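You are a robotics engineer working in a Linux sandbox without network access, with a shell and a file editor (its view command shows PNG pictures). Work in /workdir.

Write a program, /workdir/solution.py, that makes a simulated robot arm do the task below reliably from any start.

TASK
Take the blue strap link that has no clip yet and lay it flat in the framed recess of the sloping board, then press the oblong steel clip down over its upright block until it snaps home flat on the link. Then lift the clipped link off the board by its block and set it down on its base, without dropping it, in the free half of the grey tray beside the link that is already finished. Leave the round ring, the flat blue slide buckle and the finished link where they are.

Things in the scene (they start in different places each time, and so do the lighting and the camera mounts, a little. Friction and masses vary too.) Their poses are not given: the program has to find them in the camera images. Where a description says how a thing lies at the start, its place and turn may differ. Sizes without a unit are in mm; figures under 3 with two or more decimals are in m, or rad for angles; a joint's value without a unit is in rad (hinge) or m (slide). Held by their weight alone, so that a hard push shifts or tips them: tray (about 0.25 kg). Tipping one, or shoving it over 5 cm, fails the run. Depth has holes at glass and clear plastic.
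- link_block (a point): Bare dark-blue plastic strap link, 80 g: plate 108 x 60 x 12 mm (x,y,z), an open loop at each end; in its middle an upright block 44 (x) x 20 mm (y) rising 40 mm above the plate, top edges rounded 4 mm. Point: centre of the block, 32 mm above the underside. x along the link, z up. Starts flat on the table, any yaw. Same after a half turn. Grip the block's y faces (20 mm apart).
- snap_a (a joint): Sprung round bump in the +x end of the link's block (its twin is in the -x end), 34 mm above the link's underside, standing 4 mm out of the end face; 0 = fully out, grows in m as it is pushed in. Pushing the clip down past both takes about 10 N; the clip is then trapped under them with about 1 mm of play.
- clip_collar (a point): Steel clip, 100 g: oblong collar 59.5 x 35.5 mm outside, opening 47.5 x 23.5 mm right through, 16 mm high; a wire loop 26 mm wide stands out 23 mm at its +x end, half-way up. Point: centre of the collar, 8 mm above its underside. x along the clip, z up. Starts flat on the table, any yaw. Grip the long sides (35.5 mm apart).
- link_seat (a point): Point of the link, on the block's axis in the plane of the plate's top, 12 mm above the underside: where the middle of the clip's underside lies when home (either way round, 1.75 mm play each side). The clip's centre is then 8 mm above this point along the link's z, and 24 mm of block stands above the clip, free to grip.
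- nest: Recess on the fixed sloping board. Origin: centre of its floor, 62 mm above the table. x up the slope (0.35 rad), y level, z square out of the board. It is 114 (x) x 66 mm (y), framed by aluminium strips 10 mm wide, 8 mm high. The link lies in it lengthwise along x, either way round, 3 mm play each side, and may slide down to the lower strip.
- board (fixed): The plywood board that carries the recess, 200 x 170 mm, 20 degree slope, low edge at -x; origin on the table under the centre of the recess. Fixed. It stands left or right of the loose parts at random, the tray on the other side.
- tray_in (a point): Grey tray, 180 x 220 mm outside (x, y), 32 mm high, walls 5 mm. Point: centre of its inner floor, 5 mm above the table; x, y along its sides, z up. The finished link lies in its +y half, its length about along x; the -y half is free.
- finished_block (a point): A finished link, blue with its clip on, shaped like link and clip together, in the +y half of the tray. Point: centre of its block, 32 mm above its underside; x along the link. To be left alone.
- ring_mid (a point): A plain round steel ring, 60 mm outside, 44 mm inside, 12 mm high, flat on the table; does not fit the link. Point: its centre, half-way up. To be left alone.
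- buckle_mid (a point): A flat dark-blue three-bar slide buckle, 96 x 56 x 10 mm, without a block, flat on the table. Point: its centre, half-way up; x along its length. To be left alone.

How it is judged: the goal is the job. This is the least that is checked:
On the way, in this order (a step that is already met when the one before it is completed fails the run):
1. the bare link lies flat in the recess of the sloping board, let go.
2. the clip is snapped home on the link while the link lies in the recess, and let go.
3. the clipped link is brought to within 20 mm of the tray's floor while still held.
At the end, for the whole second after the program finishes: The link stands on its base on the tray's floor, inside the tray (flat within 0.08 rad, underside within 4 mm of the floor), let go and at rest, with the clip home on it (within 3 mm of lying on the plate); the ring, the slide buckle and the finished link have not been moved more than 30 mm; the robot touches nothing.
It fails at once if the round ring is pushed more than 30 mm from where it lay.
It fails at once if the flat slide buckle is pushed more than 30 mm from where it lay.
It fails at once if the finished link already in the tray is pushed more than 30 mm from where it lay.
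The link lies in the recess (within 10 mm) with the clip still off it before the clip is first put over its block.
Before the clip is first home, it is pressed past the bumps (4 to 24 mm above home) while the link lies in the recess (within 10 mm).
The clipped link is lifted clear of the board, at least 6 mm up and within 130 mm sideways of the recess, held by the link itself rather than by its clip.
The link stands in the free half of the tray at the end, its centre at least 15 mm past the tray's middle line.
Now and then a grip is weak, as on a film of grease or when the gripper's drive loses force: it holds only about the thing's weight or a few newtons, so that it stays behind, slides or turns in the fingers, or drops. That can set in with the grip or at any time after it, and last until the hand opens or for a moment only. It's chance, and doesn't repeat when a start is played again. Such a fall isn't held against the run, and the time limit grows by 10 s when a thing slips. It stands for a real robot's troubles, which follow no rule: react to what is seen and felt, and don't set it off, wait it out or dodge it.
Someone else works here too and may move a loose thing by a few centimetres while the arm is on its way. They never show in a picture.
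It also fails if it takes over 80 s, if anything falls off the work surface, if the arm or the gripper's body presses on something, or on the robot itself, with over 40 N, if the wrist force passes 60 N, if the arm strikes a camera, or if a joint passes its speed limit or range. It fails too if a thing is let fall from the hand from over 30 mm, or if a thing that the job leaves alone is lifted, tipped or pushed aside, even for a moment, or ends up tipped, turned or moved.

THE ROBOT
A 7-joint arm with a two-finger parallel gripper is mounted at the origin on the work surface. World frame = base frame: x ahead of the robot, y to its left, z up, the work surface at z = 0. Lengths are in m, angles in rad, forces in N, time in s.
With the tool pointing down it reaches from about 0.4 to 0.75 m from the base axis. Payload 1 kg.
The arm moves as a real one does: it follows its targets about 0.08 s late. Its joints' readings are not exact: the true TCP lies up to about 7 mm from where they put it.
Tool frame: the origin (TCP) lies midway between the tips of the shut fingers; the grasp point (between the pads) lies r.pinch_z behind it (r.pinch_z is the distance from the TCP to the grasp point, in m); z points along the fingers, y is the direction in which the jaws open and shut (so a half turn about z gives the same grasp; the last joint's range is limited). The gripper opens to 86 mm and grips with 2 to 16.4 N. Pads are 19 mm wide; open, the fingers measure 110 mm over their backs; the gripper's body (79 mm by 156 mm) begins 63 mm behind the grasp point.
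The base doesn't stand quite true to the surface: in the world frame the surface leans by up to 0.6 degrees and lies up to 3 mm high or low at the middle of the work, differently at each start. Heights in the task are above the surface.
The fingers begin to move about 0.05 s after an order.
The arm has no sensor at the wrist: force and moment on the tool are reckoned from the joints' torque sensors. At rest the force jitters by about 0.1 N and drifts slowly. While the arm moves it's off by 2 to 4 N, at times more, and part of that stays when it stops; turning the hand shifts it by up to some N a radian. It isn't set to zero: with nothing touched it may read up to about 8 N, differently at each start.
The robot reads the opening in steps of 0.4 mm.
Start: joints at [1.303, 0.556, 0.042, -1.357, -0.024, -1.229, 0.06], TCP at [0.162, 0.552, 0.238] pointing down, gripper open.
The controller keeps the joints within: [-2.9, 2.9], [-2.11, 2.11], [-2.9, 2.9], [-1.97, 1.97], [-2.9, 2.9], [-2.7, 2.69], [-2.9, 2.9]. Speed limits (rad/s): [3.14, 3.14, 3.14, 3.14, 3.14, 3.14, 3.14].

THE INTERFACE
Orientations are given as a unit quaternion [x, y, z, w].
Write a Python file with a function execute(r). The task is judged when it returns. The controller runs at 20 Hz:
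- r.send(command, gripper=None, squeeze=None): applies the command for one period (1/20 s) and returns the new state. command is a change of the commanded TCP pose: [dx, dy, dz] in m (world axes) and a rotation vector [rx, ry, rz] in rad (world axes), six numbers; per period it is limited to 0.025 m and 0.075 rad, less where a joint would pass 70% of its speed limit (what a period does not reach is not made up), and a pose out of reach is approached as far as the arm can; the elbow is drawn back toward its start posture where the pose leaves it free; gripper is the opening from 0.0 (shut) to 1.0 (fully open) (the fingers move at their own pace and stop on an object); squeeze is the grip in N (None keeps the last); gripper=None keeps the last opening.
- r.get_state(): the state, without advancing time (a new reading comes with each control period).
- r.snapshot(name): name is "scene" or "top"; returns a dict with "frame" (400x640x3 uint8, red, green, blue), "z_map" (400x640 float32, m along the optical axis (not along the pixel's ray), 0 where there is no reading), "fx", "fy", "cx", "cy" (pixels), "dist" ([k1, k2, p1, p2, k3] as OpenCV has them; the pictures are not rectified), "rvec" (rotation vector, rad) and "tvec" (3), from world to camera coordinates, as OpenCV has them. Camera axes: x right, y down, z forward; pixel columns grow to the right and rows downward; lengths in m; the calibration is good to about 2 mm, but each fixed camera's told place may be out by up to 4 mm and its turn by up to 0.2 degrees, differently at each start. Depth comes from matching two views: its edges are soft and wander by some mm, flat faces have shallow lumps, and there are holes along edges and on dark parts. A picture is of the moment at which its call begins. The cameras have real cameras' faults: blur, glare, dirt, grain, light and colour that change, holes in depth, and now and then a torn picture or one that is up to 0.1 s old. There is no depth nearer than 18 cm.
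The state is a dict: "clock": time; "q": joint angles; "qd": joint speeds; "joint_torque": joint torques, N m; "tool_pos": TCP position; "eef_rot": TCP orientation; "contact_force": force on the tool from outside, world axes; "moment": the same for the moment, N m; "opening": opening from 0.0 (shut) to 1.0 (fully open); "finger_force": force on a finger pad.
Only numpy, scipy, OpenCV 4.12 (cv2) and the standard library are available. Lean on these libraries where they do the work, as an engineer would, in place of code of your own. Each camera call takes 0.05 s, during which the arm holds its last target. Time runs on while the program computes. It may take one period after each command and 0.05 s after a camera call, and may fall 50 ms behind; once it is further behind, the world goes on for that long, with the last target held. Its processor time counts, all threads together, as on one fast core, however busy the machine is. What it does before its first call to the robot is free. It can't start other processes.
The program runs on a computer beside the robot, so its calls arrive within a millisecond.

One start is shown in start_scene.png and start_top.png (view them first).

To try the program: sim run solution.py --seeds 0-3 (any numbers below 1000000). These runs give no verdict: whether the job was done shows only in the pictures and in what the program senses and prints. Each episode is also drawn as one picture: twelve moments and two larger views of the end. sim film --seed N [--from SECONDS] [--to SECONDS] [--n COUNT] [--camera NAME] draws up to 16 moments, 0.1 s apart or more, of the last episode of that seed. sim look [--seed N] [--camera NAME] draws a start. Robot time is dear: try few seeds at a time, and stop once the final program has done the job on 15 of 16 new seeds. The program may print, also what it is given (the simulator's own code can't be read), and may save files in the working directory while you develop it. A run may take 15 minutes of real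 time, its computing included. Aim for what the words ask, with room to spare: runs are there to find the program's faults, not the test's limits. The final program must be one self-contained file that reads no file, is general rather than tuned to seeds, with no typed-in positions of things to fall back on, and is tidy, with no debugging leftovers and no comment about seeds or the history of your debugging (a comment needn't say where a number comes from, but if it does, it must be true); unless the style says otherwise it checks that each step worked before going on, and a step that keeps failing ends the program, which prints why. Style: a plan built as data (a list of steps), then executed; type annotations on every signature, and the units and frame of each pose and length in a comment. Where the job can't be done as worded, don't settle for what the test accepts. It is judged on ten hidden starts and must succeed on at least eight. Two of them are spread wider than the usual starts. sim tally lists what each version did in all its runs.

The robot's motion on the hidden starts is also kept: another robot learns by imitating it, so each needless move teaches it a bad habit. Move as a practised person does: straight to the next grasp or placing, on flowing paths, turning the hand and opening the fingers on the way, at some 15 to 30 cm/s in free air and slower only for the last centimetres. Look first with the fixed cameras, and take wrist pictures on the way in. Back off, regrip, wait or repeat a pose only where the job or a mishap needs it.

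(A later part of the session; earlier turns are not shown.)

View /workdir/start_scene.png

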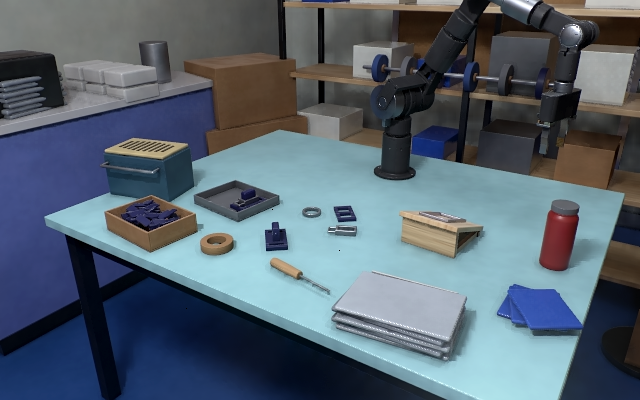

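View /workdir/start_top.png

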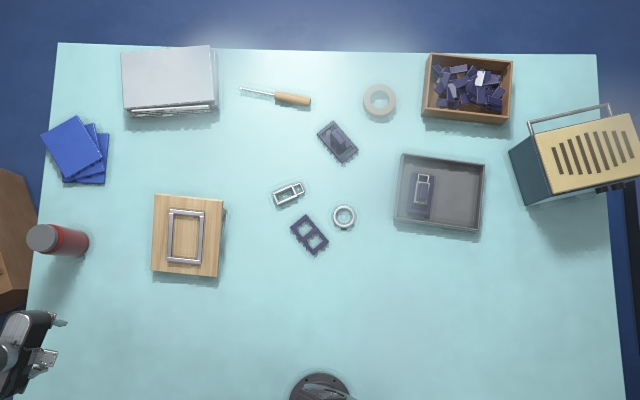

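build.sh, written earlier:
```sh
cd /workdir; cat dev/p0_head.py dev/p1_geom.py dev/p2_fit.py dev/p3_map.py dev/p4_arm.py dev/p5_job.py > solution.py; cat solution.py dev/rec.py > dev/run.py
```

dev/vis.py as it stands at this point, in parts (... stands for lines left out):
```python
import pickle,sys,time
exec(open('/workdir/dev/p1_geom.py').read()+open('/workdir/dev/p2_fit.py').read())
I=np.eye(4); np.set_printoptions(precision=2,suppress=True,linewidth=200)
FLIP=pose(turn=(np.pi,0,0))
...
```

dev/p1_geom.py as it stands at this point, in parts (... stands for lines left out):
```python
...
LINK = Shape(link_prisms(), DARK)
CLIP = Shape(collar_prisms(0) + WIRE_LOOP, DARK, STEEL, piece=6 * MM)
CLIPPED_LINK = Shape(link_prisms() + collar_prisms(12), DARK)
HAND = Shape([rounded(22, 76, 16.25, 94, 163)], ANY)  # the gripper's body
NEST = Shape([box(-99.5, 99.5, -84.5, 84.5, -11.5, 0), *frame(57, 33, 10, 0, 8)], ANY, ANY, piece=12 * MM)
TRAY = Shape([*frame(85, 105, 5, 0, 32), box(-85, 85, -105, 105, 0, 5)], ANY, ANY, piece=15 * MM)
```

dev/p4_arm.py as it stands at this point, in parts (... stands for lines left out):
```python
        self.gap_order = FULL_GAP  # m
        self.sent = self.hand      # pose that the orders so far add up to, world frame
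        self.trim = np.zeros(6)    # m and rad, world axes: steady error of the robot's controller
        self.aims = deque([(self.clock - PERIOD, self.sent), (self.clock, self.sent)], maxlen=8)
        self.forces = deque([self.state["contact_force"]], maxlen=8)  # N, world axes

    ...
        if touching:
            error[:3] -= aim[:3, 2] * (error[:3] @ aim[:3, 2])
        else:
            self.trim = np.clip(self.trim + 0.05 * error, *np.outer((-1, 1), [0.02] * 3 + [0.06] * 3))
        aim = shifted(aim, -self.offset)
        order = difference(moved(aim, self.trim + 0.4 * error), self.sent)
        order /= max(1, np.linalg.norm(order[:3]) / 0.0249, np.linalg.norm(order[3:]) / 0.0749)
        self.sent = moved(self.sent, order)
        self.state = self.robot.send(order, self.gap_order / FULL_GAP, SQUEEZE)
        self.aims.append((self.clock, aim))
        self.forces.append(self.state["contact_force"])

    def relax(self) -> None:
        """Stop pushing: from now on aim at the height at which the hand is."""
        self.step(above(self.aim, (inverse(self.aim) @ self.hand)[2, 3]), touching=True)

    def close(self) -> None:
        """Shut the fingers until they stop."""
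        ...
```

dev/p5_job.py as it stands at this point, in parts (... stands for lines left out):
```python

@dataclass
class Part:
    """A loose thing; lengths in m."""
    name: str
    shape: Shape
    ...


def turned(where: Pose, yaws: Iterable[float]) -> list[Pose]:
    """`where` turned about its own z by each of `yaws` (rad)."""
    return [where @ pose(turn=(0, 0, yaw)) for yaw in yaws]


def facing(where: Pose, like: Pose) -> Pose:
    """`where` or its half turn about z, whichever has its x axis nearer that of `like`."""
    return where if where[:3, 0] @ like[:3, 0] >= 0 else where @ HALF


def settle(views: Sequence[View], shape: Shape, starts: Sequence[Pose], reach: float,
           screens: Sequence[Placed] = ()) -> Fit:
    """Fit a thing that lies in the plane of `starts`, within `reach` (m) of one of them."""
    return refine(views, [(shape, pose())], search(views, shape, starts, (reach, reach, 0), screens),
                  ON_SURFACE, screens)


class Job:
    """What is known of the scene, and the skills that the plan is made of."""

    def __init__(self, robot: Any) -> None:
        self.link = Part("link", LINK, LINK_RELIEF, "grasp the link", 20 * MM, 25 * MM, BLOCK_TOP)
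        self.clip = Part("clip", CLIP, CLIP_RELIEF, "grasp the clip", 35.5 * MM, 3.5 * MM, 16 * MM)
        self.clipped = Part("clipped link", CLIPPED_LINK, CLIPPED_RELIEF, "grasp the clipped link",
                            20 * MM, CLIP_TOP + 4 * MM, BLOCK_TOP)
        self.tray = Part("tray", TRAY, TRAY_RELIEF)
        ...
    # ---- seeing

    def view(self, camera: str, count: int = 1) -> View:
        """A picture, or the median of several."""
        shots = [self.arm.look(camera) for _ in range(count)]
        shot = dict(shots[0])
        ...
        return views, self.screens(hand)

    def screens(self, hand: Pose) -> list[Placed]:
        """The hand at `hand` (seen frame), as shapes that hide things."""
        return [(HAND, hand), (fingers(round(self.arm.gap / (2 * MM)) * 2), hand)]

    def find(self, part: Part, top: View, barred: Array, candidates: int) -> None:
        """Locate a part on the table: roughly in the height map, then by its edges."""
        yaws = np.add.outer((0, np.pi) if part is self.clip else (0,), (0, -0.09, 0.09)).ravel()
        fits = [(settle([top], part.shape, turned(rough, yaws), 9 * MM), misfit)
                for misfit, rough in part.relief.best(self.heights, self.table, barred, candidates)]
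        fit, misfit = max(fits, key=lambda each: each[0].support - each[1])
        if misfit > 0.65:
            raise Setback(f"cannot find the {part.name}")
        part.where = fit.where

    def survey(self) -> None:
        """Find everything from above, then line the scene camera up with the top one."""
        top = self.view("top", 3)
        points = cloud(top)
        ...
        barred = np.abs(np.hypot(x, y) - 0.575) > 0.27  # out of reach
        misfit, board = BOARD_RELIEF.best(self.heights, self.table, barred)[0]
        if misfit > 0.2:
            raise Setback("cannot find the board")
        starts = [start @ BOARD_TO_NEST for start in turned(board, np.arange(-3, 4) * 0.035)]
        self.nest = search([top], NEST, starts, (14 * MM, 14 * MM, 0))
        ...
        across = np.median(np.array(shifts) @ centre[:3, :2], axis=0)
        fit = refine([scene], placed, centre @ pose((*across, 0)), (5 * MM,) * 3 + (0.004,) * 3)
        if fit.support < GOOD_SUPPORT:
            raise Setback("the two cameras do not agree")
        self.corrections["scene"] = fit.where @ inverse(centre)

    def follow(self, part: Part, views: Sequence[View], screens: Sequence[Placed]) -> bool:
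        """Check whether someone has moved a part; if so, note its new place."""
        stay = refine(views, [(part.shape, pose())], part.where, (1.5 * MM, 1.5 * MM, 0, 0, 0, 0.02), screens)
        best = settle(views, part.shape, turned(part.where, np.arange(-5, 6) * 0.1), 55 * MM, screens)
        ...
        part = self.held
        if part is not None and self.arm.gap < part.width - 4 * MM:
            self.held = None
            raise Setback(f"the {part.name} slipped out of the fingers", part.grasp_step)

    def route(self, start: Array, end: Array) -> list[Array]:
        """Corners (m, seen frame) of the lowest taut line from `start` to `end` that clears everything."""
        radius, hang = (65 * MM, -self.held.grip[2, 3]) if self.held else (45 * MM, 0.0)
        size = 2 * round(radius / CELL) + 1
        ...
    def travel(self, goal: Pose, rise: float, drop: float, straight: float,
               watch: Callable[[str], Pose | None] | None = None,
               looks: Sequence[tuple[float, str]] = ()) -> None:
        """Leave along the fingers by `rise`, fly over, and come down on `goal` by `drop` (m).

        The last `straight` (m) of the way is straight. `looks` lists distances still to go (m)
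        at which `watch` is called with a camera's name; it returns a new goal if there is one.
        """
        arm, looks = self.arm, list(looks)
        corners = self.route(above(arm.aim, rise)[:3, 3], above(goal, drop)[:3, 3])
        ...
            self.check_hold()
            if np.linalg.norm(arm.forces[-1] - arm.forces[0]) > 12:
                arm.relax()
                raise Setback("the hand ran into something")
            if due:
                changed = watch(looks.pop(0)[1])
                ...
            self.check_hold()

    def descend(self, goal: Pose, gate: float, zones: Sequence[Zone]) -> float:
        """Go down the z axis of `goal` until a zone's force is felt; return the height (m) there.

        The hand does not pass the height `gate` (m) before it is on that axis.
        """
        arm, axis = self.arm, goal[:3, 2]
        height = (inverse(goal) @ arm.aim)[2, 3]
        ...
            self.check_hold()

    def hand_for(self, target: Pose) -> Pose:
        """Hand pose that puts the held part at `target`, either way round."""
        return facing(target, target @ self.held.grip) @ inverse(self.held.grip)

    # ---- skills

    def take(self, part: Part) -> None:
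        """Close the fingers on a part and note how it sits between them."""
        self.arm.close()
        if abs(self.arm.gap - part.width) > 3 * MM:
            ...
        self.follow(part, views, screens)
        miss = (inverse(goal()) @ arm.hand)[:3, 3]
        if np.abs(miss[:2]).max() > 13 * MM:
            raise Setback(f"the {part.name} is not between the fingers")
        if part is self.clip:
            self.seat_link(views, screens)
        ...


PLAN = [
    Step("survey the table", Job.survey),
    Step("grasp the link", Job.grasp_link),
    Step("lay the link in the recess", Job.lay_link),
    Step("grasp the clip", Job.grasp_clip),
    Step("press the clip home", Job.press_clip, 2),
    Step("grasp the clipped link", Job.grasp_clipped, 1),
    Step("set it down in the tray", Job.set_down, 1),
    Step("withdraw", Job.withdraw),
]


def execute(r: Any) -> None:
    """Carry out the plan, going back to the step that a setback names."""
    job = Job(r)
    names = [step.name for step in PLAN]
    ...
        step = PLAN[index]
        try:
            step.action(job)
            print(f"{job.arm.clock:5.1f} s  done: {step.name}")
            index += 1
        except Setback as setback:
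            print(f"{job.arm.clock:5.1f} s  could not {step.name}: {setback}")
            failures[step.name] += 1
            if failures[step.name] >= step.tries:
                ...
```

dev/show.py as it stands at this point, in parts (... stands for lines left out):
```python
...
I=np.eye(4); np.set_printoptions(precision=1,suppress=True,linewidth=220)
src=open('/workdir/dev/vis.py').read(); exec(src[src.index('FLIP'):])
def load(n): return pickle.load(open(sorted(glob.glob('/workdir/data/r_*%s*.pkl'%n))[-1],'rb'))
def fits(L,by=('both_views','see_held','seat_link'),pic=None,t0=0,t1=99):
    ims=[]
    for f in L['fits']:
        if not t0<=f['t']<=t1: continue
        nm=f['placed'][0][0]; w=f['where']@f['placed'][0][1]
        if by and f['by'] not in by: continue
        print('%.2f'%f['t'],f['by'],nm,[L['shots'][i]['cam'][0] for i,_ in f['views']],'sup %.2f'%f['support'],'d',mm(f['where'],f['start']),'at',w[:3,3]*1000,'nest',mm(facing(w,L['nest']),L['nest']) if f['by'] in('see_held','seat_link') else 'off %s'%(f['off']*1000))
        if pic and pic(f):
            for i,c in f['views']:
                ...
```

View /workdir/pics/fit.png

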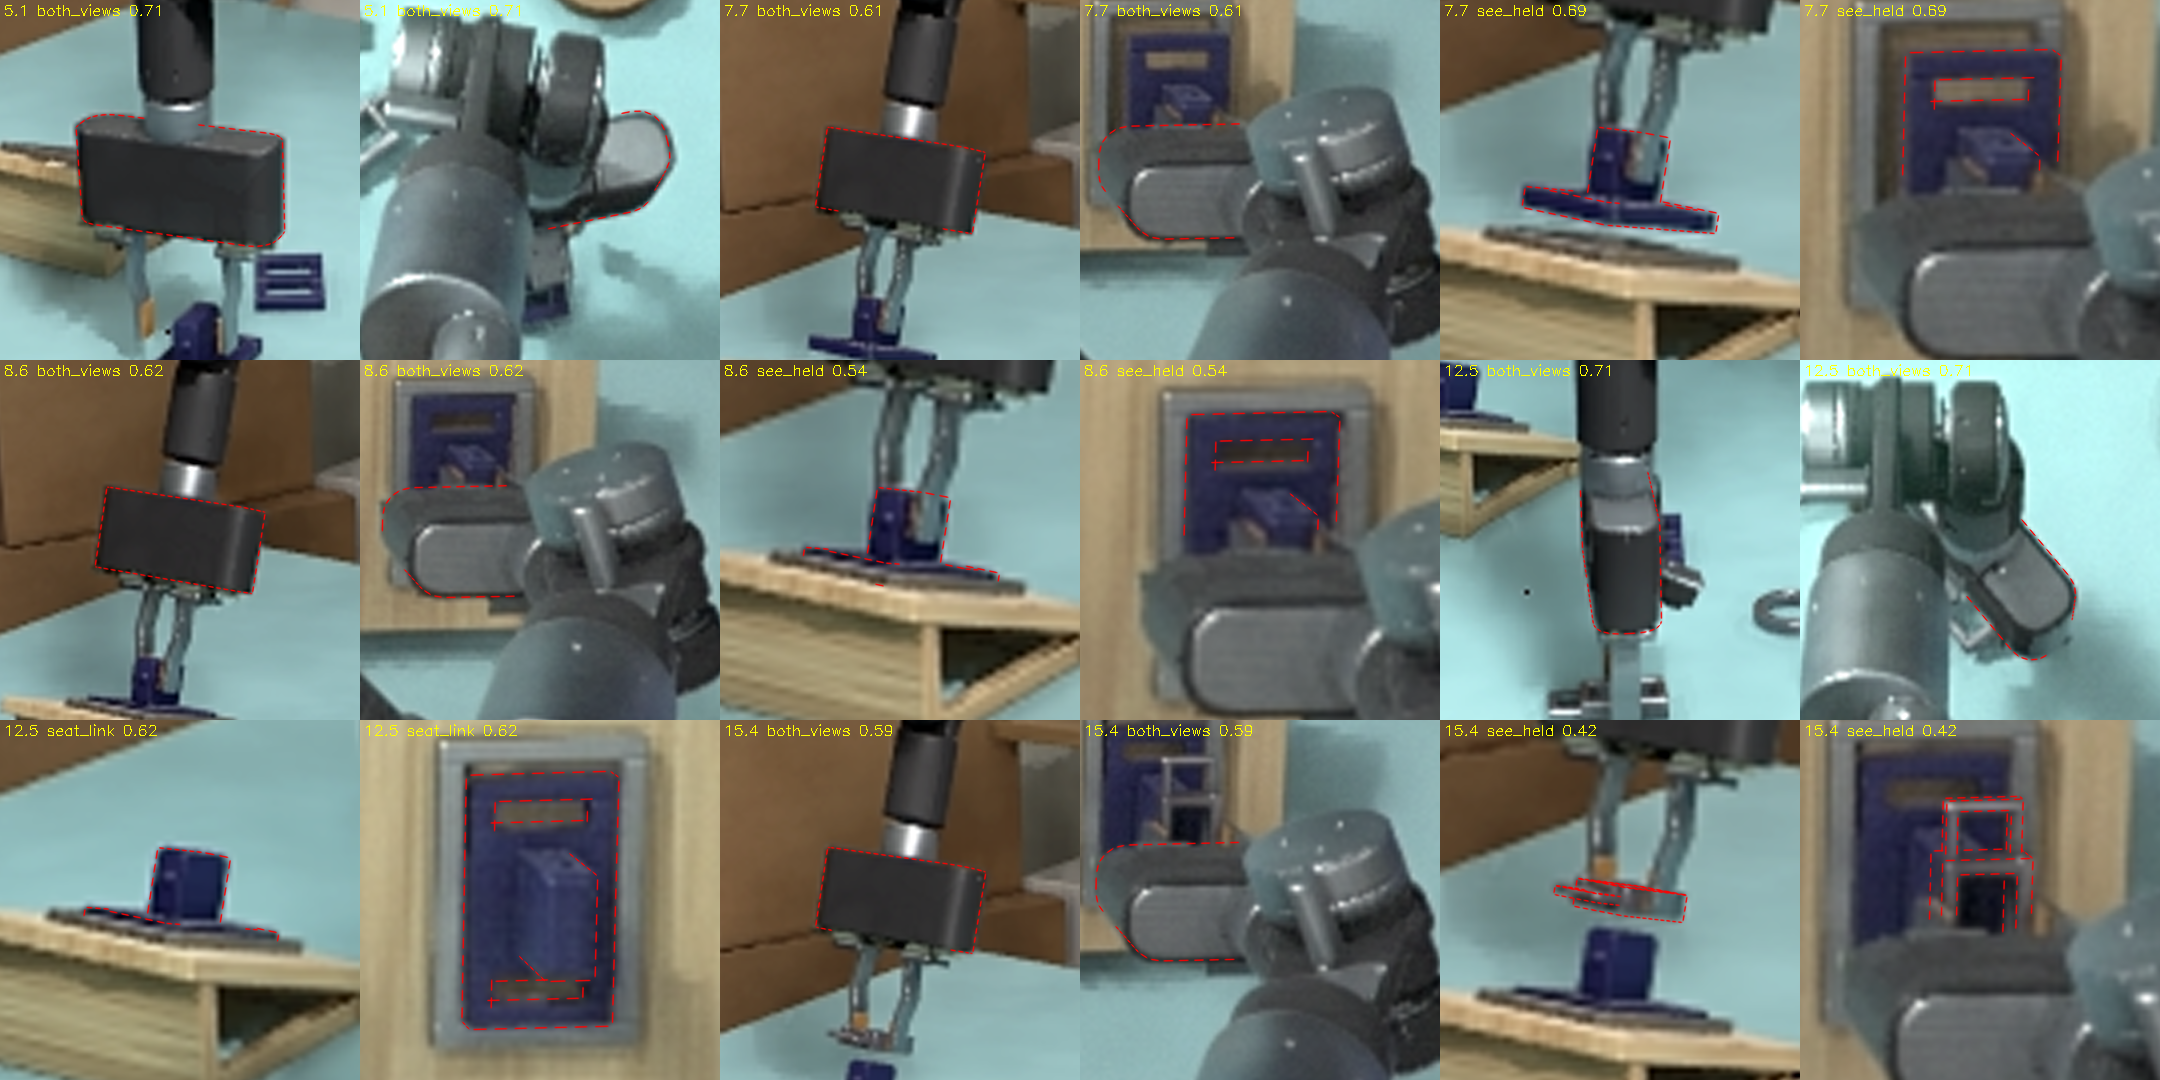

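```bash
cd /workdir; cat > dev/t6.py <<'E'
from show import *
for n,tu in(('16502',3.3),('16479',2.7)):
    L=load(n); lg=L['log']; link=[f for f in L['fits'] if f['placed'][0][0]=='LINK'][0]['where'][:3,3]
    for l in lg:
        if abs(l['clock']-tu)<.06: print(l['clock'],(l['tool_pos']-link)*1000,np.linalg.norm(l['tool_pos']-link))
    print([(round(s['state']['clock'],2),s['cam']) for s in L['shots']])
    t=np.array([l['clock'] for l in lg]); u=np.cumsum([l['order'][:3] for l in lg],0); y=np.array([l['tool_pos'] for l in lg])
    rows=[k for k in range(8,len(t)) if t[k]-t[k-8]<.41 and np.linalg.norm(y[k]-y[k-1])>.002]
    du=np.diff(u,axis=0,prepend=u[:1]); dy=np.diff(y,axis=0,prepend=y[:1])
    for ax in range(3):
        A=np.array([np.r_[dy[k-1,ax],dy[k-2,ax],dy[k-3,ax],du[k,ax],du[k-1,ax],du[k-2,ax],du[k-3,ax]] for k in rows]); c=np.linalg.lstsq(A,dy[rows,ax])[0]
        f=np.array([.5,1,2,2.5,3,3.5,4,5,7]); z=np.exp(-2j*np.pi*f*.05); G=np.polyval(c[3:][::-1],z)/(1-z*np.polyval(c[:3][::-1],z))
        with np.printoptions(precision=2): print(c,abs(G),np.degrees(np.angle(G*z)).round())
E
python3 dev/t6.py
```

```text
3.2417 [-66.6 138.7 134.7] 0.2045342753971495
3.2917 [-60.6 119.  132.8] 0.18832611039976702
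3.3417 [-57.1 104.9 131.4] 0.17752200585612046
[(0.0, 'top'), (0.05, 'top'), (0.1, 'top'), (0.34, 'scene'), (0.39, 'scene'), (0.44, 'scene'), (3.04, 'top'), (3.44, 'scene'), (3.94, 'scene'), (4.54, 'scene'), (4.59, 'top'), (8.09, 'scene'), (8.14, 'top'), (9.09, 'scene'), (9.14, 'top'), (10.79, 'top'), (11.14, 'scene'), (11.54, 'scene'), (12.04, 'scene'), (12.09, 'top'), (14.94, 'scene'), (14.99, 'top'), (20.79, 'top'), (21.29, 'scene')]
[ 0.92 -0.81  0.16 -0.07  0.71 -0.5   0.6 ] [1.01 1.   0.96 0.92 0.8  0.47 0.21 0.56 0.65] [ -25.  -49. -100. -128. -162.  160. -152.  180.  101.]
[ 1.07 -0.78  0.13 -0.09  0.67 -0.31  0.31] [1.01 1.03 1.15 1.25 1.22 0.89 0.59 0.43 0.45] [ -23.  -46.  -94. -124. -161.  163.  146.  133.   85.]
[ 1.2  -0.87  0.25 -0.03  0.47  0.01  0.  ] [1.06 1.06 1.15 1.26 1.35 1.24 0.94 0.49 0.21] [ -23.  -46.  -92. -119. -152.  169.  135.   92.   46.]
2.6417 [-158.2  220.8  156. ] 0.31327319857802616
2.6917 [-150.   210.1  154. ] 0.3005922712988426
2.7417 [-141.8  199.   151.9] 0.28772146140970845
[(0.0, 'top'), (0.05, 'top'), (0.1, 'top'), (0.29, 'scene'), (0.34, 'scene'), (0.39, 'scene'), (2.89, 'top'), (3.19, 'scene'), (3.54, 'scene'), (3.84, 'top'), (3.94, 'scene'), (4.39, 'scene'), (4.99, 'scene'), (5.04, 'top'), (7.59, 'scene'), (7.64, 'top'), (8.54, 'scene'), (8.59, 'top'), (10.54, 'top'), (10.89, 'scene'), (11.14, 'top'), (11.39, 'scene'), (11.94, 'scene'), (12.44, 'scene'), (12.49, 'top'), (15.34, 'scene'), (15.39, 'top')]
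[ 0.33 -0.26  0.03 -0.06  0.61  0.23  0.12] [1.01 1.01 1.02 1.02 1.01 0.98 0.92 0.72 0.41] [ -22.  -45.  -90. -113. -137. -161.  174.  128.   68.]
[ 0.47 -0.53 -0.2   0.04  0.84 -1.06  1.46] [1.02 1.02 1.06 1.12 1.34 1.93 1.86 1.53 1.61] [ -22.  -46. -100. -137.  166.   71.  -25. -116.  142.]
[ 0.83 -0.6   0.16  0.01  0.28  0.4  -0.04] [1.06 1.06 1.11 1.16 1.21 1.21 1.09 0.65 0.21] [ -24.  -48.  -97. -123. -153.  172.  135.   70.  -22.]
```

```bash
cd /workdir; python3 - <<'E'
s=open('dev/p1_geom.py').read()
s=s.replace("16.25, 94, 163)","16.25, 97, 166)")
open('dev/p1_geom.py','w').write(s)

s=open('dev/p4_arm.py').read()
s=s.replace('''        self.aims = deque''','''        self.nudge = np.zeros(6)   # m and rad, world axes: fading push against friction
        self.aims = deque''')
s=s.replace('''        aim = shifted(aim, -self.offset)
        order = difference(moved(aim, self.trim + 0.4 * error), self.sent)''','''        self.nudge = 0.8 * self.nudge + 0.1 * error
        aim = shifted(aim, -self.offset)
        order = difference(moved(aim, self.trim + self.nudge), self.sent)''')
s=s.replace("self.trim + 0.05 * error","self.trim + 0.04 * error")
s=s.replace('''        self.state = self.robot.send(order, self.gap_order / FULL_GAP, SQUEEZE)
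        self.aims.append((self.clock, aim))
''','''        self.state = self.robot.send(order, self.gap_order / FULL_GAP, SQUEEZE)
        if self.clock - self.aims[-1][0] > 1.5 * PERIOD:  # the last target was held meanwhile
            self.aims.append((self.clock - PERIOD, self.aims[-1][1]))
        self.aims.append((self.clock, aim))
''')
s=s.replace('''        """Stop pushing: from now on aim at the height at which the hand is."""
        self.step(above(self.aim, (inverse(self.aim) @ self.hand)[2, 3]), touching=True)
''','''        """Stop pushing: from now on aim just above the height at which the hand is."""
        self.step(above(self.aim, (inverse(self.aim) @ self.hand)[2, 3] + 1 * MM), touching=True)

    def brake(self) -> None:
        """Let the present motion die away."""
        change = difference(self.aims[-1][1], self.aims[-2][1])
        for share in (0.7, 0.45, 0.25, 0.1, 0):
            self.step(moved(self.aim, share * change))
''')
open('dev/p4_arm.py','w').write(s)
E
cat > dev/p5_job.py <<'E'


# --------------------------------------------------------------------------- the job

@dataclass
class Part:
    """A loose thing; lengths in m."""
    name: str
    shape: Shape
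    relief: Relief
    width: float = 0.0         # between the faces that are gripped
    grip_height: float = 0.0   # of the fingertips above its underside
    height: float = 0.0
    leeway: Sequence[float] = (0, 0, 0)        # how far off a grasp may be, along its own axes
    where: Pose = field(default_factory=pose)  # seen frame: where it last lay
    grip: Pose = field(default_factory=pose)   # hand frame, while it is held
    lost_at: Array | None = None               # seen frame: where it left the fingers


@dataclass(frozen=True)
class Zone:
    """A stretch of a guarded descent."""
    floor: float  # m above the goal at which it ends
    speed: float  # m/s
    force: float  # N at which the descent stops


HALF = pose(turn=(0, 0, np.pi))
PLATE, CLIP_TOP, BLOCK_TOP = 12 * MM, 28 * MM, 52 * MM  # above the link's underside
PADS = pose((0, 0, 11.5 * MM))                          # hand frame: between the pads
FREE_SPOT = pose((0, -52 * MM, 5 * MM))                 # tray frame: middle of the free half's floor
ON_SURFACE = (5 * MM, 5 * MM, 0, 0, 0, 0.1)             # prior (m, rad): lies on a known plane
LEANING = (5 * MM, 5 * MM, 4 * MM, 0.08, 0.08, 0.1)     # prior (m, rad): may rest on something
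GOOD_SUPPORT = 0.38

SET_LINK = [Zone(5 * MM, 0.035, 7), Zone(-6 * MM, 0.015, 6)]
PRESS_CLIP = [Zone(31 * MM, 0.03, 4.5), Zone(5 * MM, 0.035, 30), Zone(3 * MM, 0.015, 30), Zone(-7 * MM, 0.013, 10)]
PUSH_CLIP = [Zone(5 * MM, 0.035, 28), Zone(3 * MM, 0.015, 28), Zone(-6 * MM, 0.013, 10)]
SET_DOWN = [Zone(5 * MM, 0.03, 7), Zone(-15 * MM, 0.018, 5)]


def turned(where: Pose, yaws: Iterable[float]) -> list[Pose]:
    """`where` turned about its own z by each of `yaws` (rad)."""
    return [where @ pose(turn=(0, 0, yaw)) for yaw in yaws]


def facing(where: Pose, like: Pose) -> Pose:
    """`where` or its half turn about z, whichever has its x axis nearer that of `like`."""
    return where if where[:3, 0] @ like[:3, 0] >= 0 else where @ HALF


def pitch_of(where: Pose) -> float:
    """Lean (rad) of the z axis of `where` about its parent's y."""
    return float(np.arctan2(where[0, 2], where[2, 2]))


def settle(views: Sequence[View], shape: Shape, starts: Sequence[Pose], reach: float,
           screens: Sequence[Placed] = ()) -> Fit:
    """Fit a thing that lies in the plane of `starts`, within `reach` (m) of one of them."""
    start = search(views, shape, starts, (reach, reach, 0), screens)
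    return refine(views, [(shape, pose())], start, ON_SURFACE, screens)


class Job:
    """What is known of the scene, and the skills that the plan is made of."""

    def __init__(self, robot: Any) -> None:
        self.link = Part("link", LINK, LINK_RELIEF, 20 * MM, 24 * MM, BLOCK_TOP, (10 * MM, 13 * MM, 9 * MM))
        self.clip = Part("clip", CLIP, CLIP_RELIEF, 35.5 * MM, 4 * MM, 16 * MM, (6 * MM, 9 * MM, 2.7 * MM))
        self.clipped = Part("clipped link", CLIPPED_LINK, CLIPPED_RELIEF, 20 * MM, CLIP_TOP + 5 * MM,
                            BLOCK_TOP, (8 * MM, 13 * MM, 2.7 * MM))
        self.tray = Part("tray", TRAY, TRAY_RELIEF)
        self.held: Part | None = None
        self.link_laid = False           # a link lies in the recess
        self.table = self.nest = pose()  # seen frame
        self.corrections = {"top": pose(), "scene": pose()}
        self.heights = np.zeros(MAP_CELLS, np.float32)  # mm above the table
        self.sightings: list[tuple[Array, Array]] = []  # places of the hand and its offsets there, m
        self.arm = Arm(robot)

    # ---- seeing

    def view(self, camera: str, count: int = 1) -> View:
        """A picture, or the median of several."""
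        shots = [self.arm.look(camera) for _ in range(count)]
        shot = dict(shots[0])
        if count > 1:
            depths = np.array([each["z_map"] for each in shots])
            shot["z_map"] = (depths.sum(0) / np.maximum((depths > 0).sum(0), 1)).astype(np.float32)
            shot["frame"] = np.sort([each["frame"] for each in shots], axis=0)[count // 2]
        return View(shot, self.corrections[camera])

    def screens(self, hand: Pose) -> list[Placed]:
        """The hand at `hand` (seen frame), as shapes that hide things."""
        return [(HAND, hand), (fingers(round(self.arm.gap / (2 * MM)) * 2), hand)]

    def see_hand(self) -> tuple[list[View], Pose]:
        """Picture the resting hand with both cameras and measure where it is (seen frame)."""
        for _ in range(3):
            before = self.arm.hand
            scene = self.view("scene")
            hand = moved(before, difference(self.arm.hand, before) / 2)
            views = [scene, self.view("top")]
            start = search(views, HAND, [shifted(hand, -self.arm.offset)], (16 * MM,) * 3)
            fit = refine(views, [(HAND, pose())], start, (5 * MM,) * 3 + (0,) * 3)
            if fit.support > GOOD_SUPPORT:
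                self.arm.offset = self.arm.offset + (fit.where - hand)[:3, 3]
                self.sightings.append((fit.where[:3, 3], self.arm.offset))
                return views, fit.where
        return views, hand

    def see_held(self) -> float:
        """Measure how the held part sits in the hand; return how well the pictures bear it out."""
        views, hand = self.see_hand()
        part, pads, screens = self.held, hand @ PADS, self.screens(hand)
        between = inverse(PADS) @ part.grip
        placed = [(part.shape, between)]
        fit = refine(views, placed, pads, (2 * MM, 1 * MM, 1.5 * MM, 0, 0.01, 0.005), screens)
        swung = [pads @ pose(turn=(0, pitch, 0)) @ between for pitch in np.arange(-7, 8) * 0.08]
        start = search(views, part.shape, swung, (9 * MM, 1.5 * MM, 15 * MM), screens) @ inverse(between)
        slipped = refine(views, placed, start, (4 * MM, 1 * MM, 4 * MM, 0, 0.08, 0.005), screens)
        if slipped.support > fit.support + 0.08:
            fit = slipped
        part.grip = inverse(hand) @ fit.where @ between
        return fit.support

    def find(self, part: Part, top: View, barred: Array, candidates: int) -> None:
        """Locate a part on the table: roughly in the height map, then by its edges."""
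        yaws = np.add.outer((0, np.pi) if part is self.clip else (0,), (0, -0.09, 0.09)).ravel()
        fits = [(settle([top], part.shape, turned(rough, yaws), 9 * MM), misfit)
                for misfit, rough in part.relief.best(self.heights, self.table, barred, candidates)]
        fit, misfit = max(fits, key=lambda each: each[0].support - each[1])
        if misfit > 0.65:
            raise Setback(f"cannot find the {part.name}")
        part.where = fit.where

    def align_scene_camera(self) -> None:
        """Correct the scene camera's told pose so that it shows things where the top one does."""
        self.corrections["scene"] = pose()
        scene = self.view("scene", 3)
        centre = inverse(scene.to_camera)  # the camera's axes, at the link
        centre[:3, 3] = self.link.where[:3, 3]
        things = [(LINK, self.link.where), (CLIP, self.clip.where), (NEST, self.nest)]
        shifts = [(search([scene], shape, [at], (13 * MM,) * 3) - at)[:3, 3] for shape, at in things]
        across = np.median(np.array(shifts) @ centre[:3, :2], axis=0)
        fit = refine([scene], [(shape, inverse(centre) @ at) for shape, at in things],
                     centre @ pose((*across, 0)), (5 * MM,) * 3 + (0.004,) * 3)
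        if fit.support < 0.3:
            raise Setback("the two cameras do not agree")
        self.corrections["scene"] = fit.where @ inverse(centre)

    def follow(self, part: Part, views: Sequence[View], hand: Pose) -> bool:
        """Check whether someone has moved a part; if so, note its new place."""
        screens = self.screens(hand)
        stay = refine(views, [(part.shape, pose())], part.where, (1.5 * MM, 1.5 * MM, 0, 0, 0, 0.02), screens)
        best = settle(views, part.shape, turned(part.where, np.arange(-5, 6) * 0.1), 55 * MM, screens)
        if best.support < max(GOOD_SUPPORT, stay.support + 0.08):
            return False
        part.where = best.where
        return True

    def in_recess(self, where: Pose) -> bool:
        """Whether a link at `where` (seen frame) lies flat in the recess."""
        error = difference(inverse(self.nest) @ facing(where, self.nest), pose())
        return bool((np.abs(error) < (6 * MM, 5 * MM, 3.5 * MM, 0.07, 0.05, 0.08)).all())

    def see_laid_link(self, views: Sequence[View], hand: Pose) -> None:
        """Measure where in the recess the link has come to rest."""
        screens = self.screens(hand)
        flat = settle(views, LINK, [self.nest], 5 * MM, screens)
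        start = search(views, LINK, turned(above(self.nest, 4 * MM), (0, -0.1, 0.1)), (25 * MM, 15 * MM, 4 * MM), screens)
        askew = refine(views, [(LINK, pose())], start, LEANING, screens)
        if askew.support > flat.support + 0.08 and not self.in_recess(askew.where):
            self.link.where, self.link_laid = askew.where, False
            raise Setback("the link no longer lies in the recess", "grasp the link")
        self.link.where = flat.where

    def surface_under(self, where: Pose) -> Pose:
        """The level pose `where` (seen frame) set on what lies there: board, tray or table."""
        board = self.nest @ inverse(BOARD_TO_NEST)
        x, y, _ = apply(inverse(board), where[:3, 3])
        if within(0.094, 0.085)(x, y):
            return self.nest @ pose((x / np.cos(SLOPE), y, 4 * MM), (0, 0, yaw_of(where) - yaw_of(board)))
        return above(where, 5 * MM * within(0.085, 0.105)(*apply(inverse(self.tray.where), where[:3, 3])[:2]))

    def find_again(self, part: Part) -> None:
        """Locate a part that slipped out of the fingers."""
        arm = self.arm
        arm.gap_order = 60 * MM
        arm.brake()
        if np.linalg.norm((part.lost_at - part.where[:3, 3])[:2]) < 45 * MM:  # it hardly left its place
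            fit = settle([self.view("scene"), self.view("top")], part.shape,
                         turned(part.where, np.arange(-3, 4) * 0.1), 30 * MM, self.screens(arm.hand))
            if fit.support > 0.45:
                part.where, part.lost_at = fit.where, None
                return
        bearing = min(np.arctan2(part.lost_at[1], part.lost_at[0]) + 0.55, 1.35)
        aside = pose((0.52 * np.cos(bearing), 0.52 * np.sin(bearing), 0.19), (0, 0, bearing / 2))
        self.travel(aside, 30 * MM, 0, 0)  # out of the top camera's way
        views = [self.view("top", 3), self.view("scene")]
        fresh = height_map(cloud(views[0]), self.table) - self.heights
        x, y = cell_centres(pose(part.lost_at))
        fits = []
        for misfit, rough in part.relief.best(np.clip(fresh, -5, 70), self.table, np.hypot(x, y) > 0.25, 3):
            starts = turned(self.surface_under(rough), np.add.outer((0, np.pi), np.arange(-2, 3) * 0.1).ravel())
            flat = settle(views, part.shape, starts, 27 * MM)
            leaning = refine(views, [(part.shape, pose())], flat.where, LEANING)
            fits.append((leaning if leaning.support > flat.support + 0.04 else flat, misfit))
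        fit, _ = max(fits, key=lambda each: each[0].support - each[1] / 2)
        if fit.support < 0.35:
            raise Setback(f"the {part.name} does not lie flat anywhere in sight")
        part.where, part.lost_at = fit.where, None

    # ---- moving

    def check_hold(self) -> None:
        part = self.held
        if part is not None and self.arm.gap < part.width - 4 * MM:
            part.lost_at, self.held = self.arm.hand[:3, 3], None
            raise Setback(f"the {part.name} slipped out of the fingers", f"grasp the {part.name}")

    def route(self, start: Array, end: Array) -> list[Array]:
        """Corners (m, seen frame) of the lowest taut line from `start` to `end` that clears everything."""
        heights = np.minimum(cv2.medianBlur(self.heights, 3), 130)  # anything taller is the arm itself
        if self.link_laid:
            heights[within(0.022, 0.012)(*cell_centres(above(self.nest, BLOCK_TOP)))] = 118
        radius, hang = (65 * MM, -self.held.grip[2, 3]) if self.held else (45 * MM, 0.0)
        disc = cv2.getStructuringElement(cv2.MORPH_ELLIPSE, (2 * round(radius / CELL) + 1,) * 2)
        line = np.linspace(start, end, 25)
        ground = ndimage.map_coordinates(cv2.dilate(heights, disc), ((line[:, :2] - MAP_CORNER) / CELL).T, order=0)
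        line[:, 2] = np.maximum(line[:, 2], ground * MM + hang + 22 * MM)
        corners = [0]
        while corners[-1] < len(line) - 1:
            rise = (line[corners[-1] + 1:, 2] - line[corners[-1], 2]) / np.arange(1, len(line) - corners[-1])
            corners.append(len(line) - 1 - int((rise[::-1] > rise.max() - 4e-4).argmax()))
        return list(line[corners])

    def upward(self, where: Pose, least: float, clear: Array) -> Array:
        """The point on the z axis of `where`, at least `least` (m) up, that is as high as `clear`."""
        return above(where, max(least, (clear[2] - where[2, 3]) / where[2, 2]))[:3, 3]

    def expect(self, goal: Pose) -> None:
        """Take the hand's offset to be as it was measured nearest `goal`."""
        if self.sightings:
            places, offsets = np.array(self.sightings).transpose(1, 0, 2)
            weights = (((places - goal[:3, 3]) ** 2).sum(1) + 0.05**2) ** -2
            self.arm.offset = np.average(offsets, 0, weights)

    def travel(self, goal: Pose, rise: float, drop: float, straight: float,
               watch: Callable[[str], Pose | None] | None = None,
               looks: Sequence[tuple[float, str]] = ()) -> None:
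        """Leave along the fingers by `rise`, fly over, and come down on `goal` by `drop` (m).

        The last `straight` (m) of the way is straight. `looks` lists distances still to go (m)
        at which `watch` is called with a camera's name; it returns a new goal if there is one.
        """
        arm, looks = self.arm, list(looks)
        corners = self.route(above(arm.aim, rise)[:3, 3], above(goal, drop)[:3, 3])
        corners[0], corners[-1] = self.upward(arm.aim, rise, corners[0]), self.upward(goal, drop, corners[-1])
        offset = arm.offset
        self.expect(goal)
        corners[0] = corners[0] + arm.offset - offset
        path, time = Path(arm.aim, corners, goal, 0, (rise / 2, straight)), 0.0
        usual, begun = None, arm.clock
        while time < path.times[-1]:
            time += PERIOD
            arm.step(path.at(time))
            self.check_hold()
            if arm.clock - begun > 0.35:  # by now clear of whatever the hand was touching
                force = (arm.forces[-1] + arm.forces[-2]) / 2
                usual = force if usual is None else 0.9 * usual + 0.1 * force
                if np.linalg.norm(force - usual) > 12:
                    arm.step(above(arm.hand, 3 * MM))
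                    raise Setback("the hand ran into something")
            if looks and path.left(time) < looks[0][0]:
                changed = watch(looks.pop(0)[1])
                if changed is not None:
                    velocity, goal = path.velocity(time), changed
                    ahead = arm.aim[:3, 3] + velocity * (0.14, 0.14, 0.07)
                    height = np.clip((ahead - goal[:3, 3]) @ goal[:3, 2], straight + 12 * MM, drop)
                    corners = [ahead, above(goal, height)[:3, 3]]
                    if path.left(time) > 0.15:
                        corners = self.route(*corners)
                    path, time = Path(arm.aim, corners, goal, np.linalg.norm(velocity), (0, straight)), 0.0

    def glide(self, goal: Pose) -> None:
        """Move the hand straight to `goal`, and see that it reaches that height."""
        path = Path(self.arm.aim, [], goal)
        for time in np.arange(PERIOD, path.times[-1] + 0.6, PERIOD):
            self.arm.step(path.at(time))
            self.check_hold()
            if time > path.times[-1] and abs((inverse(goal) @ self.arm.hand)[2, 3]) < 1.5 * MM:
                break

    def descend(self, goal: Pose, gate: float, zones: Sequence[Zone]) -> float:
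        """Go down the z axis of `goal` until a zone's force is felt; return the height (m) there.

        The hand does not pass the height `gate` (m) before it is on that axis.
        """
        arm, axis = self.arm, goal[:3, 2]
        height = (inverse(goal) @ arm.aim)[2, 3]
        aside = difference(arm.aim, above(goal, height))
        blend = max(0.2, np.linalg.norm(aside[:3]) / 0.025, np.linalg.norm(aside[3:]) / 0.3)  # s
        rest, lined_up, speed, start = np.mean(arm.forces, 0), False, 0.0, arm.clock
        while True:
            local = inverse(goal) @ arm.hand
            now = local[2, 3]
            zone = next((zone for zone in zones if now > zone.floor), None)
            push = ((arm.forces[-1] + arm.forces[-2]) / 2 - rest) @ axis
            if zone is None or push > zone.force or height < now - 12 * MM:
                arm.relax()
                return now
            share = min(1.0, (arm.clock - start + PERIOD) / blend)
            if not lined_up:
                rest = 0.8 * rest + 0.2 * arm.forces[-1]
                lined_up = height < gate + 4 * MM and share == 1 and (
                    np.hypot(*local[:2, 3]) < 1.0 * MM or arm.clock - start > blend + 1.5)
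            pace = next((zone for zone in zones if height > zone.floor), zones[-1]).speed
            speed = min(pace, speed + 0.3 * PERIOD, np.inf if lined_up else max(height - gate, 0) / 0.1)
            height -= speed * PERIOD
            arm.step(moved(above(goal, height), aside * (1 - share * share * (3 - 2 * share))), touching=lined_up)
            self.check_hold()

    def hand_for(self, target: Pose, levelled: bool = True) -> Pose:
        """Hand pose that puts the held part at `target`, either way round.

        With `levelled`, a part that has swung in the fingers is left to swing back as it lands.
        """
        grip = self.held.grip
        if levelled:
            grip = PADS @ pose(turn=(0, -pitch_of(grip), 0)) @ inverse(PADS) @ grip
        return facing(target, target @ grip) @ inverse(grip)

    # ---- skills

    def take(self, part: Part) -> None:
        """Close the fingers on a part and note how it sits between them."""
        self.arm.close()
        if abs(self.arm.gap - part.width) > 3 * MM:
            gap = self.arm.gap
            self.arm.open(60 * MM)
            raise Setback(f"the fingers closed to {gap / MM:.0f} mm on the {part.name}")
        seen = inverse(self.arm.hand) @ part.where
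        part.grip = pose((seen[0, 3], 0, seen[2, 3])) @ facing(pose(), seen)
        self.held = part

    def release(self, gap: float) -> None:
        """Open the fingers to `gap` (m) and note where the part was left."""
        self.held.where, self.held = self.arm.hand @ self.held.grip, None
        self.arm.open(gap)

    def grasp(self, part: Part) -> None:
        """Fly to a part and grip it the way round that leaves the least turning to do."""
        arm = self.arm
        if part.lost_at is not None:
            self.find_again(part)
        bearing = np.arctan2(part.where[1, 3], part.where[0, 3])
        way = min(turned(part.where, (0, np.pi)), key=lambda at: (
            abs(yaw_of(at) - yaw_of(arm.aim)) + abs(yaw_of(at) - yaw_of(self.nest))
            + 10 * (abs(yaw_of(at) - bearing) > 2.3)))  # the last joint's range

        def goal() -> Pose:
            return above(facing(part.where, way), part.grip_height)

        def watch(camera: str) -> Pose | None:
            hand = arm.hand
            return goal() if self.follow(part, [self.view(camera)], hand) else None

        arm.gap_order = 60 * MM
        clear = part.height - part.grip_height + 5 * MM  # m: the fingertips are then above the part
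        if np.linalg.norm(difference(arm.aim, goal())[:2]) > 0.07:
            self.travel(goal(), 0 if arm.aim[2, 3] > 0.18 else 50 * MM, clear + 50 * MM, clear, watch,
                        [(0.22, "top"), (clear + 60 * MM, "scene")])
        else:
            self.travel(goal(), np.clip(clear + 10 * MM - (inverse(goal()) @ arm.aim)[2, 3], 0, 0.05), clear + 10 * MM, clear)
        views, hand = self.see_hand()
        self.follow(part, views, hand)
        if part is self.clip:
            self.see_laid_link(views, hand)
        miss = np.abs(difference(inverse(goal()) @ arm.hand, pose()))
        if miss[1] > (arm.gap - part.width) / 2 + 2 * MM or miss[0] > 25 * MM or miss[5] > 0.25:
            raise Setback(f"the {part.name} is not between the fingers")
        if (miss[:3] > part.leeway).any():
            self.glide(goal())
        self.take(part)
        self.heights[within(0.07, 0.045)(*cell_centres(part.where)) & (part.where[2, 3] < 0.02)
                     & self.mapped(part)] = 0

    def put_back(self, why: str) -> None:
        """Return the held part to where it was picked up, to be gripped afresh."""
        part, place = self.held, self.held.where
        goal = self.hand_for(place)
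        if abs(yaw_of(goal) - yaw_of(self.nest)) > np.pi / 2:
            goal = self.hand_for(place @ HALF)
        self.travel(above(goal, 30 * MM), 30 * MM, 30 * MM, 10 * MM)
        self.descend(goal, 30 * MM, SET_DOWN)
        self.release(60 * MM)
        part.where, part.lost_at = facing(place, part.where), self.arm.hand[:3, 3]
        raise Setback(why, f"grasp the {part.name}")

    def survey(self) -> None:
        """Find everything from above, then line the scene camera up with the top one."""
        top = self.view("top", 3)
        points = cloud(top)
        self.table = table_under(points)
        self.heights = height_map(points, self.table)
        barred = np.abs(np.hypot(*cell_centres(pose())) - 0.575) > 0.27  # out of reach
        misfit, board = BOARD_RELIEF.best(self.heights, self.table, barred)[0]
        if misfit > 0.2:
            raise Setback("cannot find the board")
        starts = [start @ BOARD_TO_NEST for start in turned(board, np.arange(-3, 4) * 0.035)]
        board = search([top], NEST, starts, (14 * MM, 14 * MM, 0)) @ inverse(BOARD_TO_NEST)
        board = self.table @ pose((*apply(inverse(self.table), board[:3, 3])[:2], 0), (0, 0, yaw_of(board)))
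        board = refine([top], [(NEST, BOARD_TO_NEST)], board, ON_SURFACE).where
        self.nest = board @ BOARD_TO_NEST
        barred |= within(0.1, 0.09)(*cell_centres(board))
        self.find(self.tray, top, barred, 1)
        x, y = cell_centres(self.tray.where)
        inside = within(0.08, 0.1)(x, y)
        if self.heights[inside & (y < 0)].mean() > self.heights[inside & (y > 0)].mean():
            self.tray.where = self.tray.where @ HALF  # the finished link marks the +y half
        barred |= within(0.1, 0.12)(x, y)
        self.find(self.link, top, barred, 1)
        self.find(self.clip, top, barred | within(0.06, 0.04)(*cell_centres(self.link.where)), 3)
        self.align_scene_camera()
        self.footprints = {"link": within(0.064, 0.04)(*cell_centres(self.link.where)),
                           "clip": within(0.05, 0.028)(*cell_centres(self.clip.where @ pose((0.011, 0, 0))))}

    def grasp_link(self) -> None:
        self.grasp(self.link)
        self.heights[self.footprints["link"]] = 0

    def lay_link(self) -> None:
        """Lay the link in the recess, shifting the aim a little each time it lands on a strip."""
        hover = 20 * MM
        self.travel(above(self.hand_for(self.nest), hover), 35 * MM, 30 * MM, 5 * MM)
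        for shift in ((0, 0), (-2 * MM, 0), (0, 2.5 * MM), (0, -2.5 * MM), (2.5 * MM, 0)):
            if shift != (0, 0):
                self.glide(above(self.hand_for(self.nest), hover))
            self.see_held()
            height = self.descend(self.hand_for(self.nest @ pose((*shift, 0))), 11 * MM, SET_LINK)
            print("link stop", height / MM)
            if height > 2 * MM or height < -3 * MM:
                self.link.grip = inverse(self.hand_for(pose())) @ facing(pose(), self.link.grip)
                self.see_held()
                if not self.in_recess(self.arm.hand @ self.link.grip):
                    continue
            self.release(60 * MM)
            self.link_laid = True
            return
        self.put_back("the link keeps landing on the strips")

    def grasp_clip(self) -> None:
        self.grasp(self.clip)
        self.heights[self.footprints["clip"]] = 0

    def press_clip(self) -> None:
        """Thread the clip over the block and press it past the bumps down to the plate."""
        seat = above(facing(self.link.where, self.nest), PLATE)
        entry = BLOCK_TOP - PLATE
        self.travel(above(self.hand_for(seat), entry + 12 * MM), 35 * MM, 25 * MM, 5 * MM)
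        for shift in ((0.5 * MM, 0), (2.5 * MM, 0), (-2 * MM, 0)):
            support = self.see_held()
            if support < 0.25 or abs(pitch_of(self.clip.grip)) > 0.4:
                self.put_back("the clip has turned in the fingers")
            goal = self.hand_for(seat @ pose((*shift, 0)), levelled=abs(pitch_of(self.clip.grip)) < 0.06)
            height = self.descend(goal, entry + 3 * MM, PRESS_CLIP)
            print("clip stop", height / MM)
            if height < 28 * MM:
                self.release(50 * MM)
                self.clipped.where = self.link.where
                return
            self.glide(above(goal, entry + 12 * MM))
        self.put_back("the clip keeps catching on the block")

    def grasp_clipped(self) -> None:
        """Grip the block above the clip. The fingers close that far only if the clip is home."""
        arm, part = self.arm, self.clipped
        if part.lost_at is not None or not self.link_laid:
            self.grasp(part)
            return
        link = facing(part.where, self.nest)
        self.glide(above(link, part.grip_height))
        try:
            self.take(part)
        except Setback:
            arm.gap_order = 50 * MM
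            self.glide(above(link, BLOCK_TOP + 10 * MM))
            arm.gap_order = 25 * MM  # the fingertips straddle the block and bear on the clip
            self.glide(above(link, BLOCK_TOP + 6 * MM))
            self.descend(above(link, CLIP_TOP), BLOCK_TOP + 4 * MM - CLIP_TOP, PUSH_CLIP)
            arm.gap_order = 40 * MM
            raise Setback("the clip was not home, so it was pushed down") from None

    def set_down(self) -> None:
        """Carry the clipped link to the free half of the tray and stand it there."""
        hover = 14 * MM

        def goal() -> Pose:
            return self.hand_for(facing(self.tray.where @ FREE_SPOT, self.nest))

        def watch(camera: str) -> Pose | None:
            hand = self.arm.hand
            return above(goal(), hover) if self.follow(self.tray, [self.view(camera)], hand) else None

        self.link_laid = False
        self.travel(above(goal(), hover), 40 * MM, 55 * MM, 25 * MM, watch, [(0.2, "top")])
        height = self.descend(goal(), hover, SET_DOWN)
        print("tray stop", height / MM)
        if height < -14 * MM:
            raise Setback("the link did not touch the tray's floor")
        self.release(42 * MM)

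    def withdraw(self) -> None:
        self.glide(above(self.arm.aim, 55 * MM))


@dataclass(frozen=True)
class Step:
    name: str
    action: Callable[[Job], None]


PLAN = [
    Step("survey the table", Job.survey),
    Step("grasp the link", Job.grasp_link),
    Step("lay the link in the recess", Job.lay_link),
    Step("grasp the clip", Job.grasp_clip),
    Step("press the clip home", Job.press_clip),
    Step("grasp the clipped link", Job.grasp_clipped),
    Step("set it down in the tray", Job.set_down),
    Step("withdraw", Job.withdraw),
]
TRIES = 4  # failures of one step after which the program ends


def execute(r: Any) -> None:
    """Carry out the plan, going back to the step that a setback names."""
    job = Job(r)
    names = [step.name for step in PLAN]
    failures = dict.fromkeys(names, 0)
    index = 0
    while index < len(PLAN):
        step = PLAN[index]
        try:
            step.action(job)
            print(f"{job.arm.clock:5.1f} s  done: {step.name}")
            index += 1
        except Setback as setback:
            print(f"{job.arm.clock:5.1f} s  could not {step.name}: {setback}")
            failures[step.name] += 1
            if failures[step.name] == TRIES:
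                print(f"Giving up: '{step.name}' failed {TRIES} times, last because {setback}.")
                return
            index = names.index(setback.resume or step.name)
E
python3 - <<'E'
s=open('/workdir/dev/p5_job.py').read()
s=s.replace('''        self.heights[within(0.07, 0.045)(*cell_centres(part.where)) & (part.where[2, 3] < 0.02)
                     & self.mapped(part)] = 0
''','')
open('/workdir/dev/p5_job.py','w').write(s)
E
sed -i "s/by=('both_views','see_held','seat_link')/by=('see_hand','see_held','see_laid_link')/; s/in('see_held','seat_link')/in('see_held','see_laid_link')/" dev/show.py
cat > dev/go.sh <<'E'
sh /workdir/dev/build.sh; cd /workdir; sim run ${2:-dev/run.py} --seeds $1 | grep -v -e 'done: [sgpl]' -e printed -e drawn | sed 's/(forces smoothed.*limit)//'
E
sh dev/go.sh 3-6
```

```text
seed 3: ran (22.86 s, 0.21 s of it while the program computed)
  peaks : {'wrist_N': 15.39, 'joint_speed': 0.61}; upsets: ['link was moved 25 mm at 2.7 s']
    link stop 1.2433038684617341
    clip stop 0.6903279277464952
    tray stop 0.5003977129477907
     21.6 s  done: withdraw
    log 42_-32_16938
seed 4: ran (25.36 s, 0.21 s of it while the program computed)
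  peaks : {'wrist_N': 12.6, 'joint_speed': 0.42}
    link stop 0.8316079244756747
    clip stop 1.0618794669230436
    tray stop -0.3406727243632224
     24.1 s  done: withdraw
    log 55_41_16937
seed 5: stopped at 80.00 s: out of time (80.0 s, 0.47 s of it while the program computed)
  peaks : {'wrist_N': 36.44, 'joint_speed': 0.7}
    Traceback (most recent call last):
      File "/workdir/dev/run.py", line 1223, in execute
        try: _ex(_Rec(r))
             ~~~^^^^^^^^^
      File "/workdir/dev/run.py", line 1186, in execute
        step.action(job)
        ~~~~~~~~~~~^^^^^
      File "/workdir/dev/run.py", line 1123, in grasp_clipped
        self.glide(above(link, part.grip_height))
        ~~~~~~~~~~^^^^^^^^^^^^^^^^^^^^^^^^^^^^^^^
      File "/workdir/dev/run.py", line 932, in glide
        self.arm.step(path.at(time))
        ~~~~~~~~~~~~~^^^^^^^^^^^^^^^
      File "/workdir/dev/run.py", line 555, in step
        self.state = self.robot.send(order, self.gap_order / FULL_GAP, SQUEEZE)
                     ~~~~~~~~~~~~~~~^^^^^^^^^^^^^^^^^^^^^^^^^^^^^^^^^^^^^^^^^^^
      File "/workdir/dev/run.py", line 1204, in send
        st=s.r.send(*a); j=_L.get('job')
    Over: ended
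    
    During handling of the above exception, another exception occurred:
    
    Traceback (most recent call last):
      File "/workdir/dev/run.py", line 1227, in execute
        _pk.dump(_L,open('/workdir/data/r_%s.pkl'%n,'wb'))
        ~~~~~~~~^^^^^^^^^^^^^^^^^^^^^^^^^^^^^^^^^^^^^^^^^^
    OSError: [Errno 27] File too large
    link stop 1.4978341921979554
    clip stop 39.98876553942779
    clip stop 38.23157061588277
    clip stop 38.56642450979638
     27.0 s  could not press the clip home: the clip keeps catching on the block
    clip stop 39.621258475055285
    clip stop 39.870055350648954
    clip stop 39.97624171881285
     48.8 s  could not press the clip home: the clip keeps catching on the block
    clip stop 40.207010112230165
    clip stop 39.72708084136346
    clip stop 39.08360285824289
     70.8 s  could not press the clip home: the clip keeps catching on the block
    clip stop -7.506037001153334
    log 37_-29_17146
seed 6: ran (27.01 s, 0.26 s of it while the program computed)
  peaks : {'wrist_N': 13.91, 'joint_speed': 0.47}
    link stop 4.402162628673115
    link stop 4.769351817904929
    link stop 6.5372043052666085
    link stop 0.22235351747418308
    clip stop 2.1292504189794337
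    tray stop -1.2071068934642186
     25.7 s  done: withdraw
    log 60_36_16967
4 run
```

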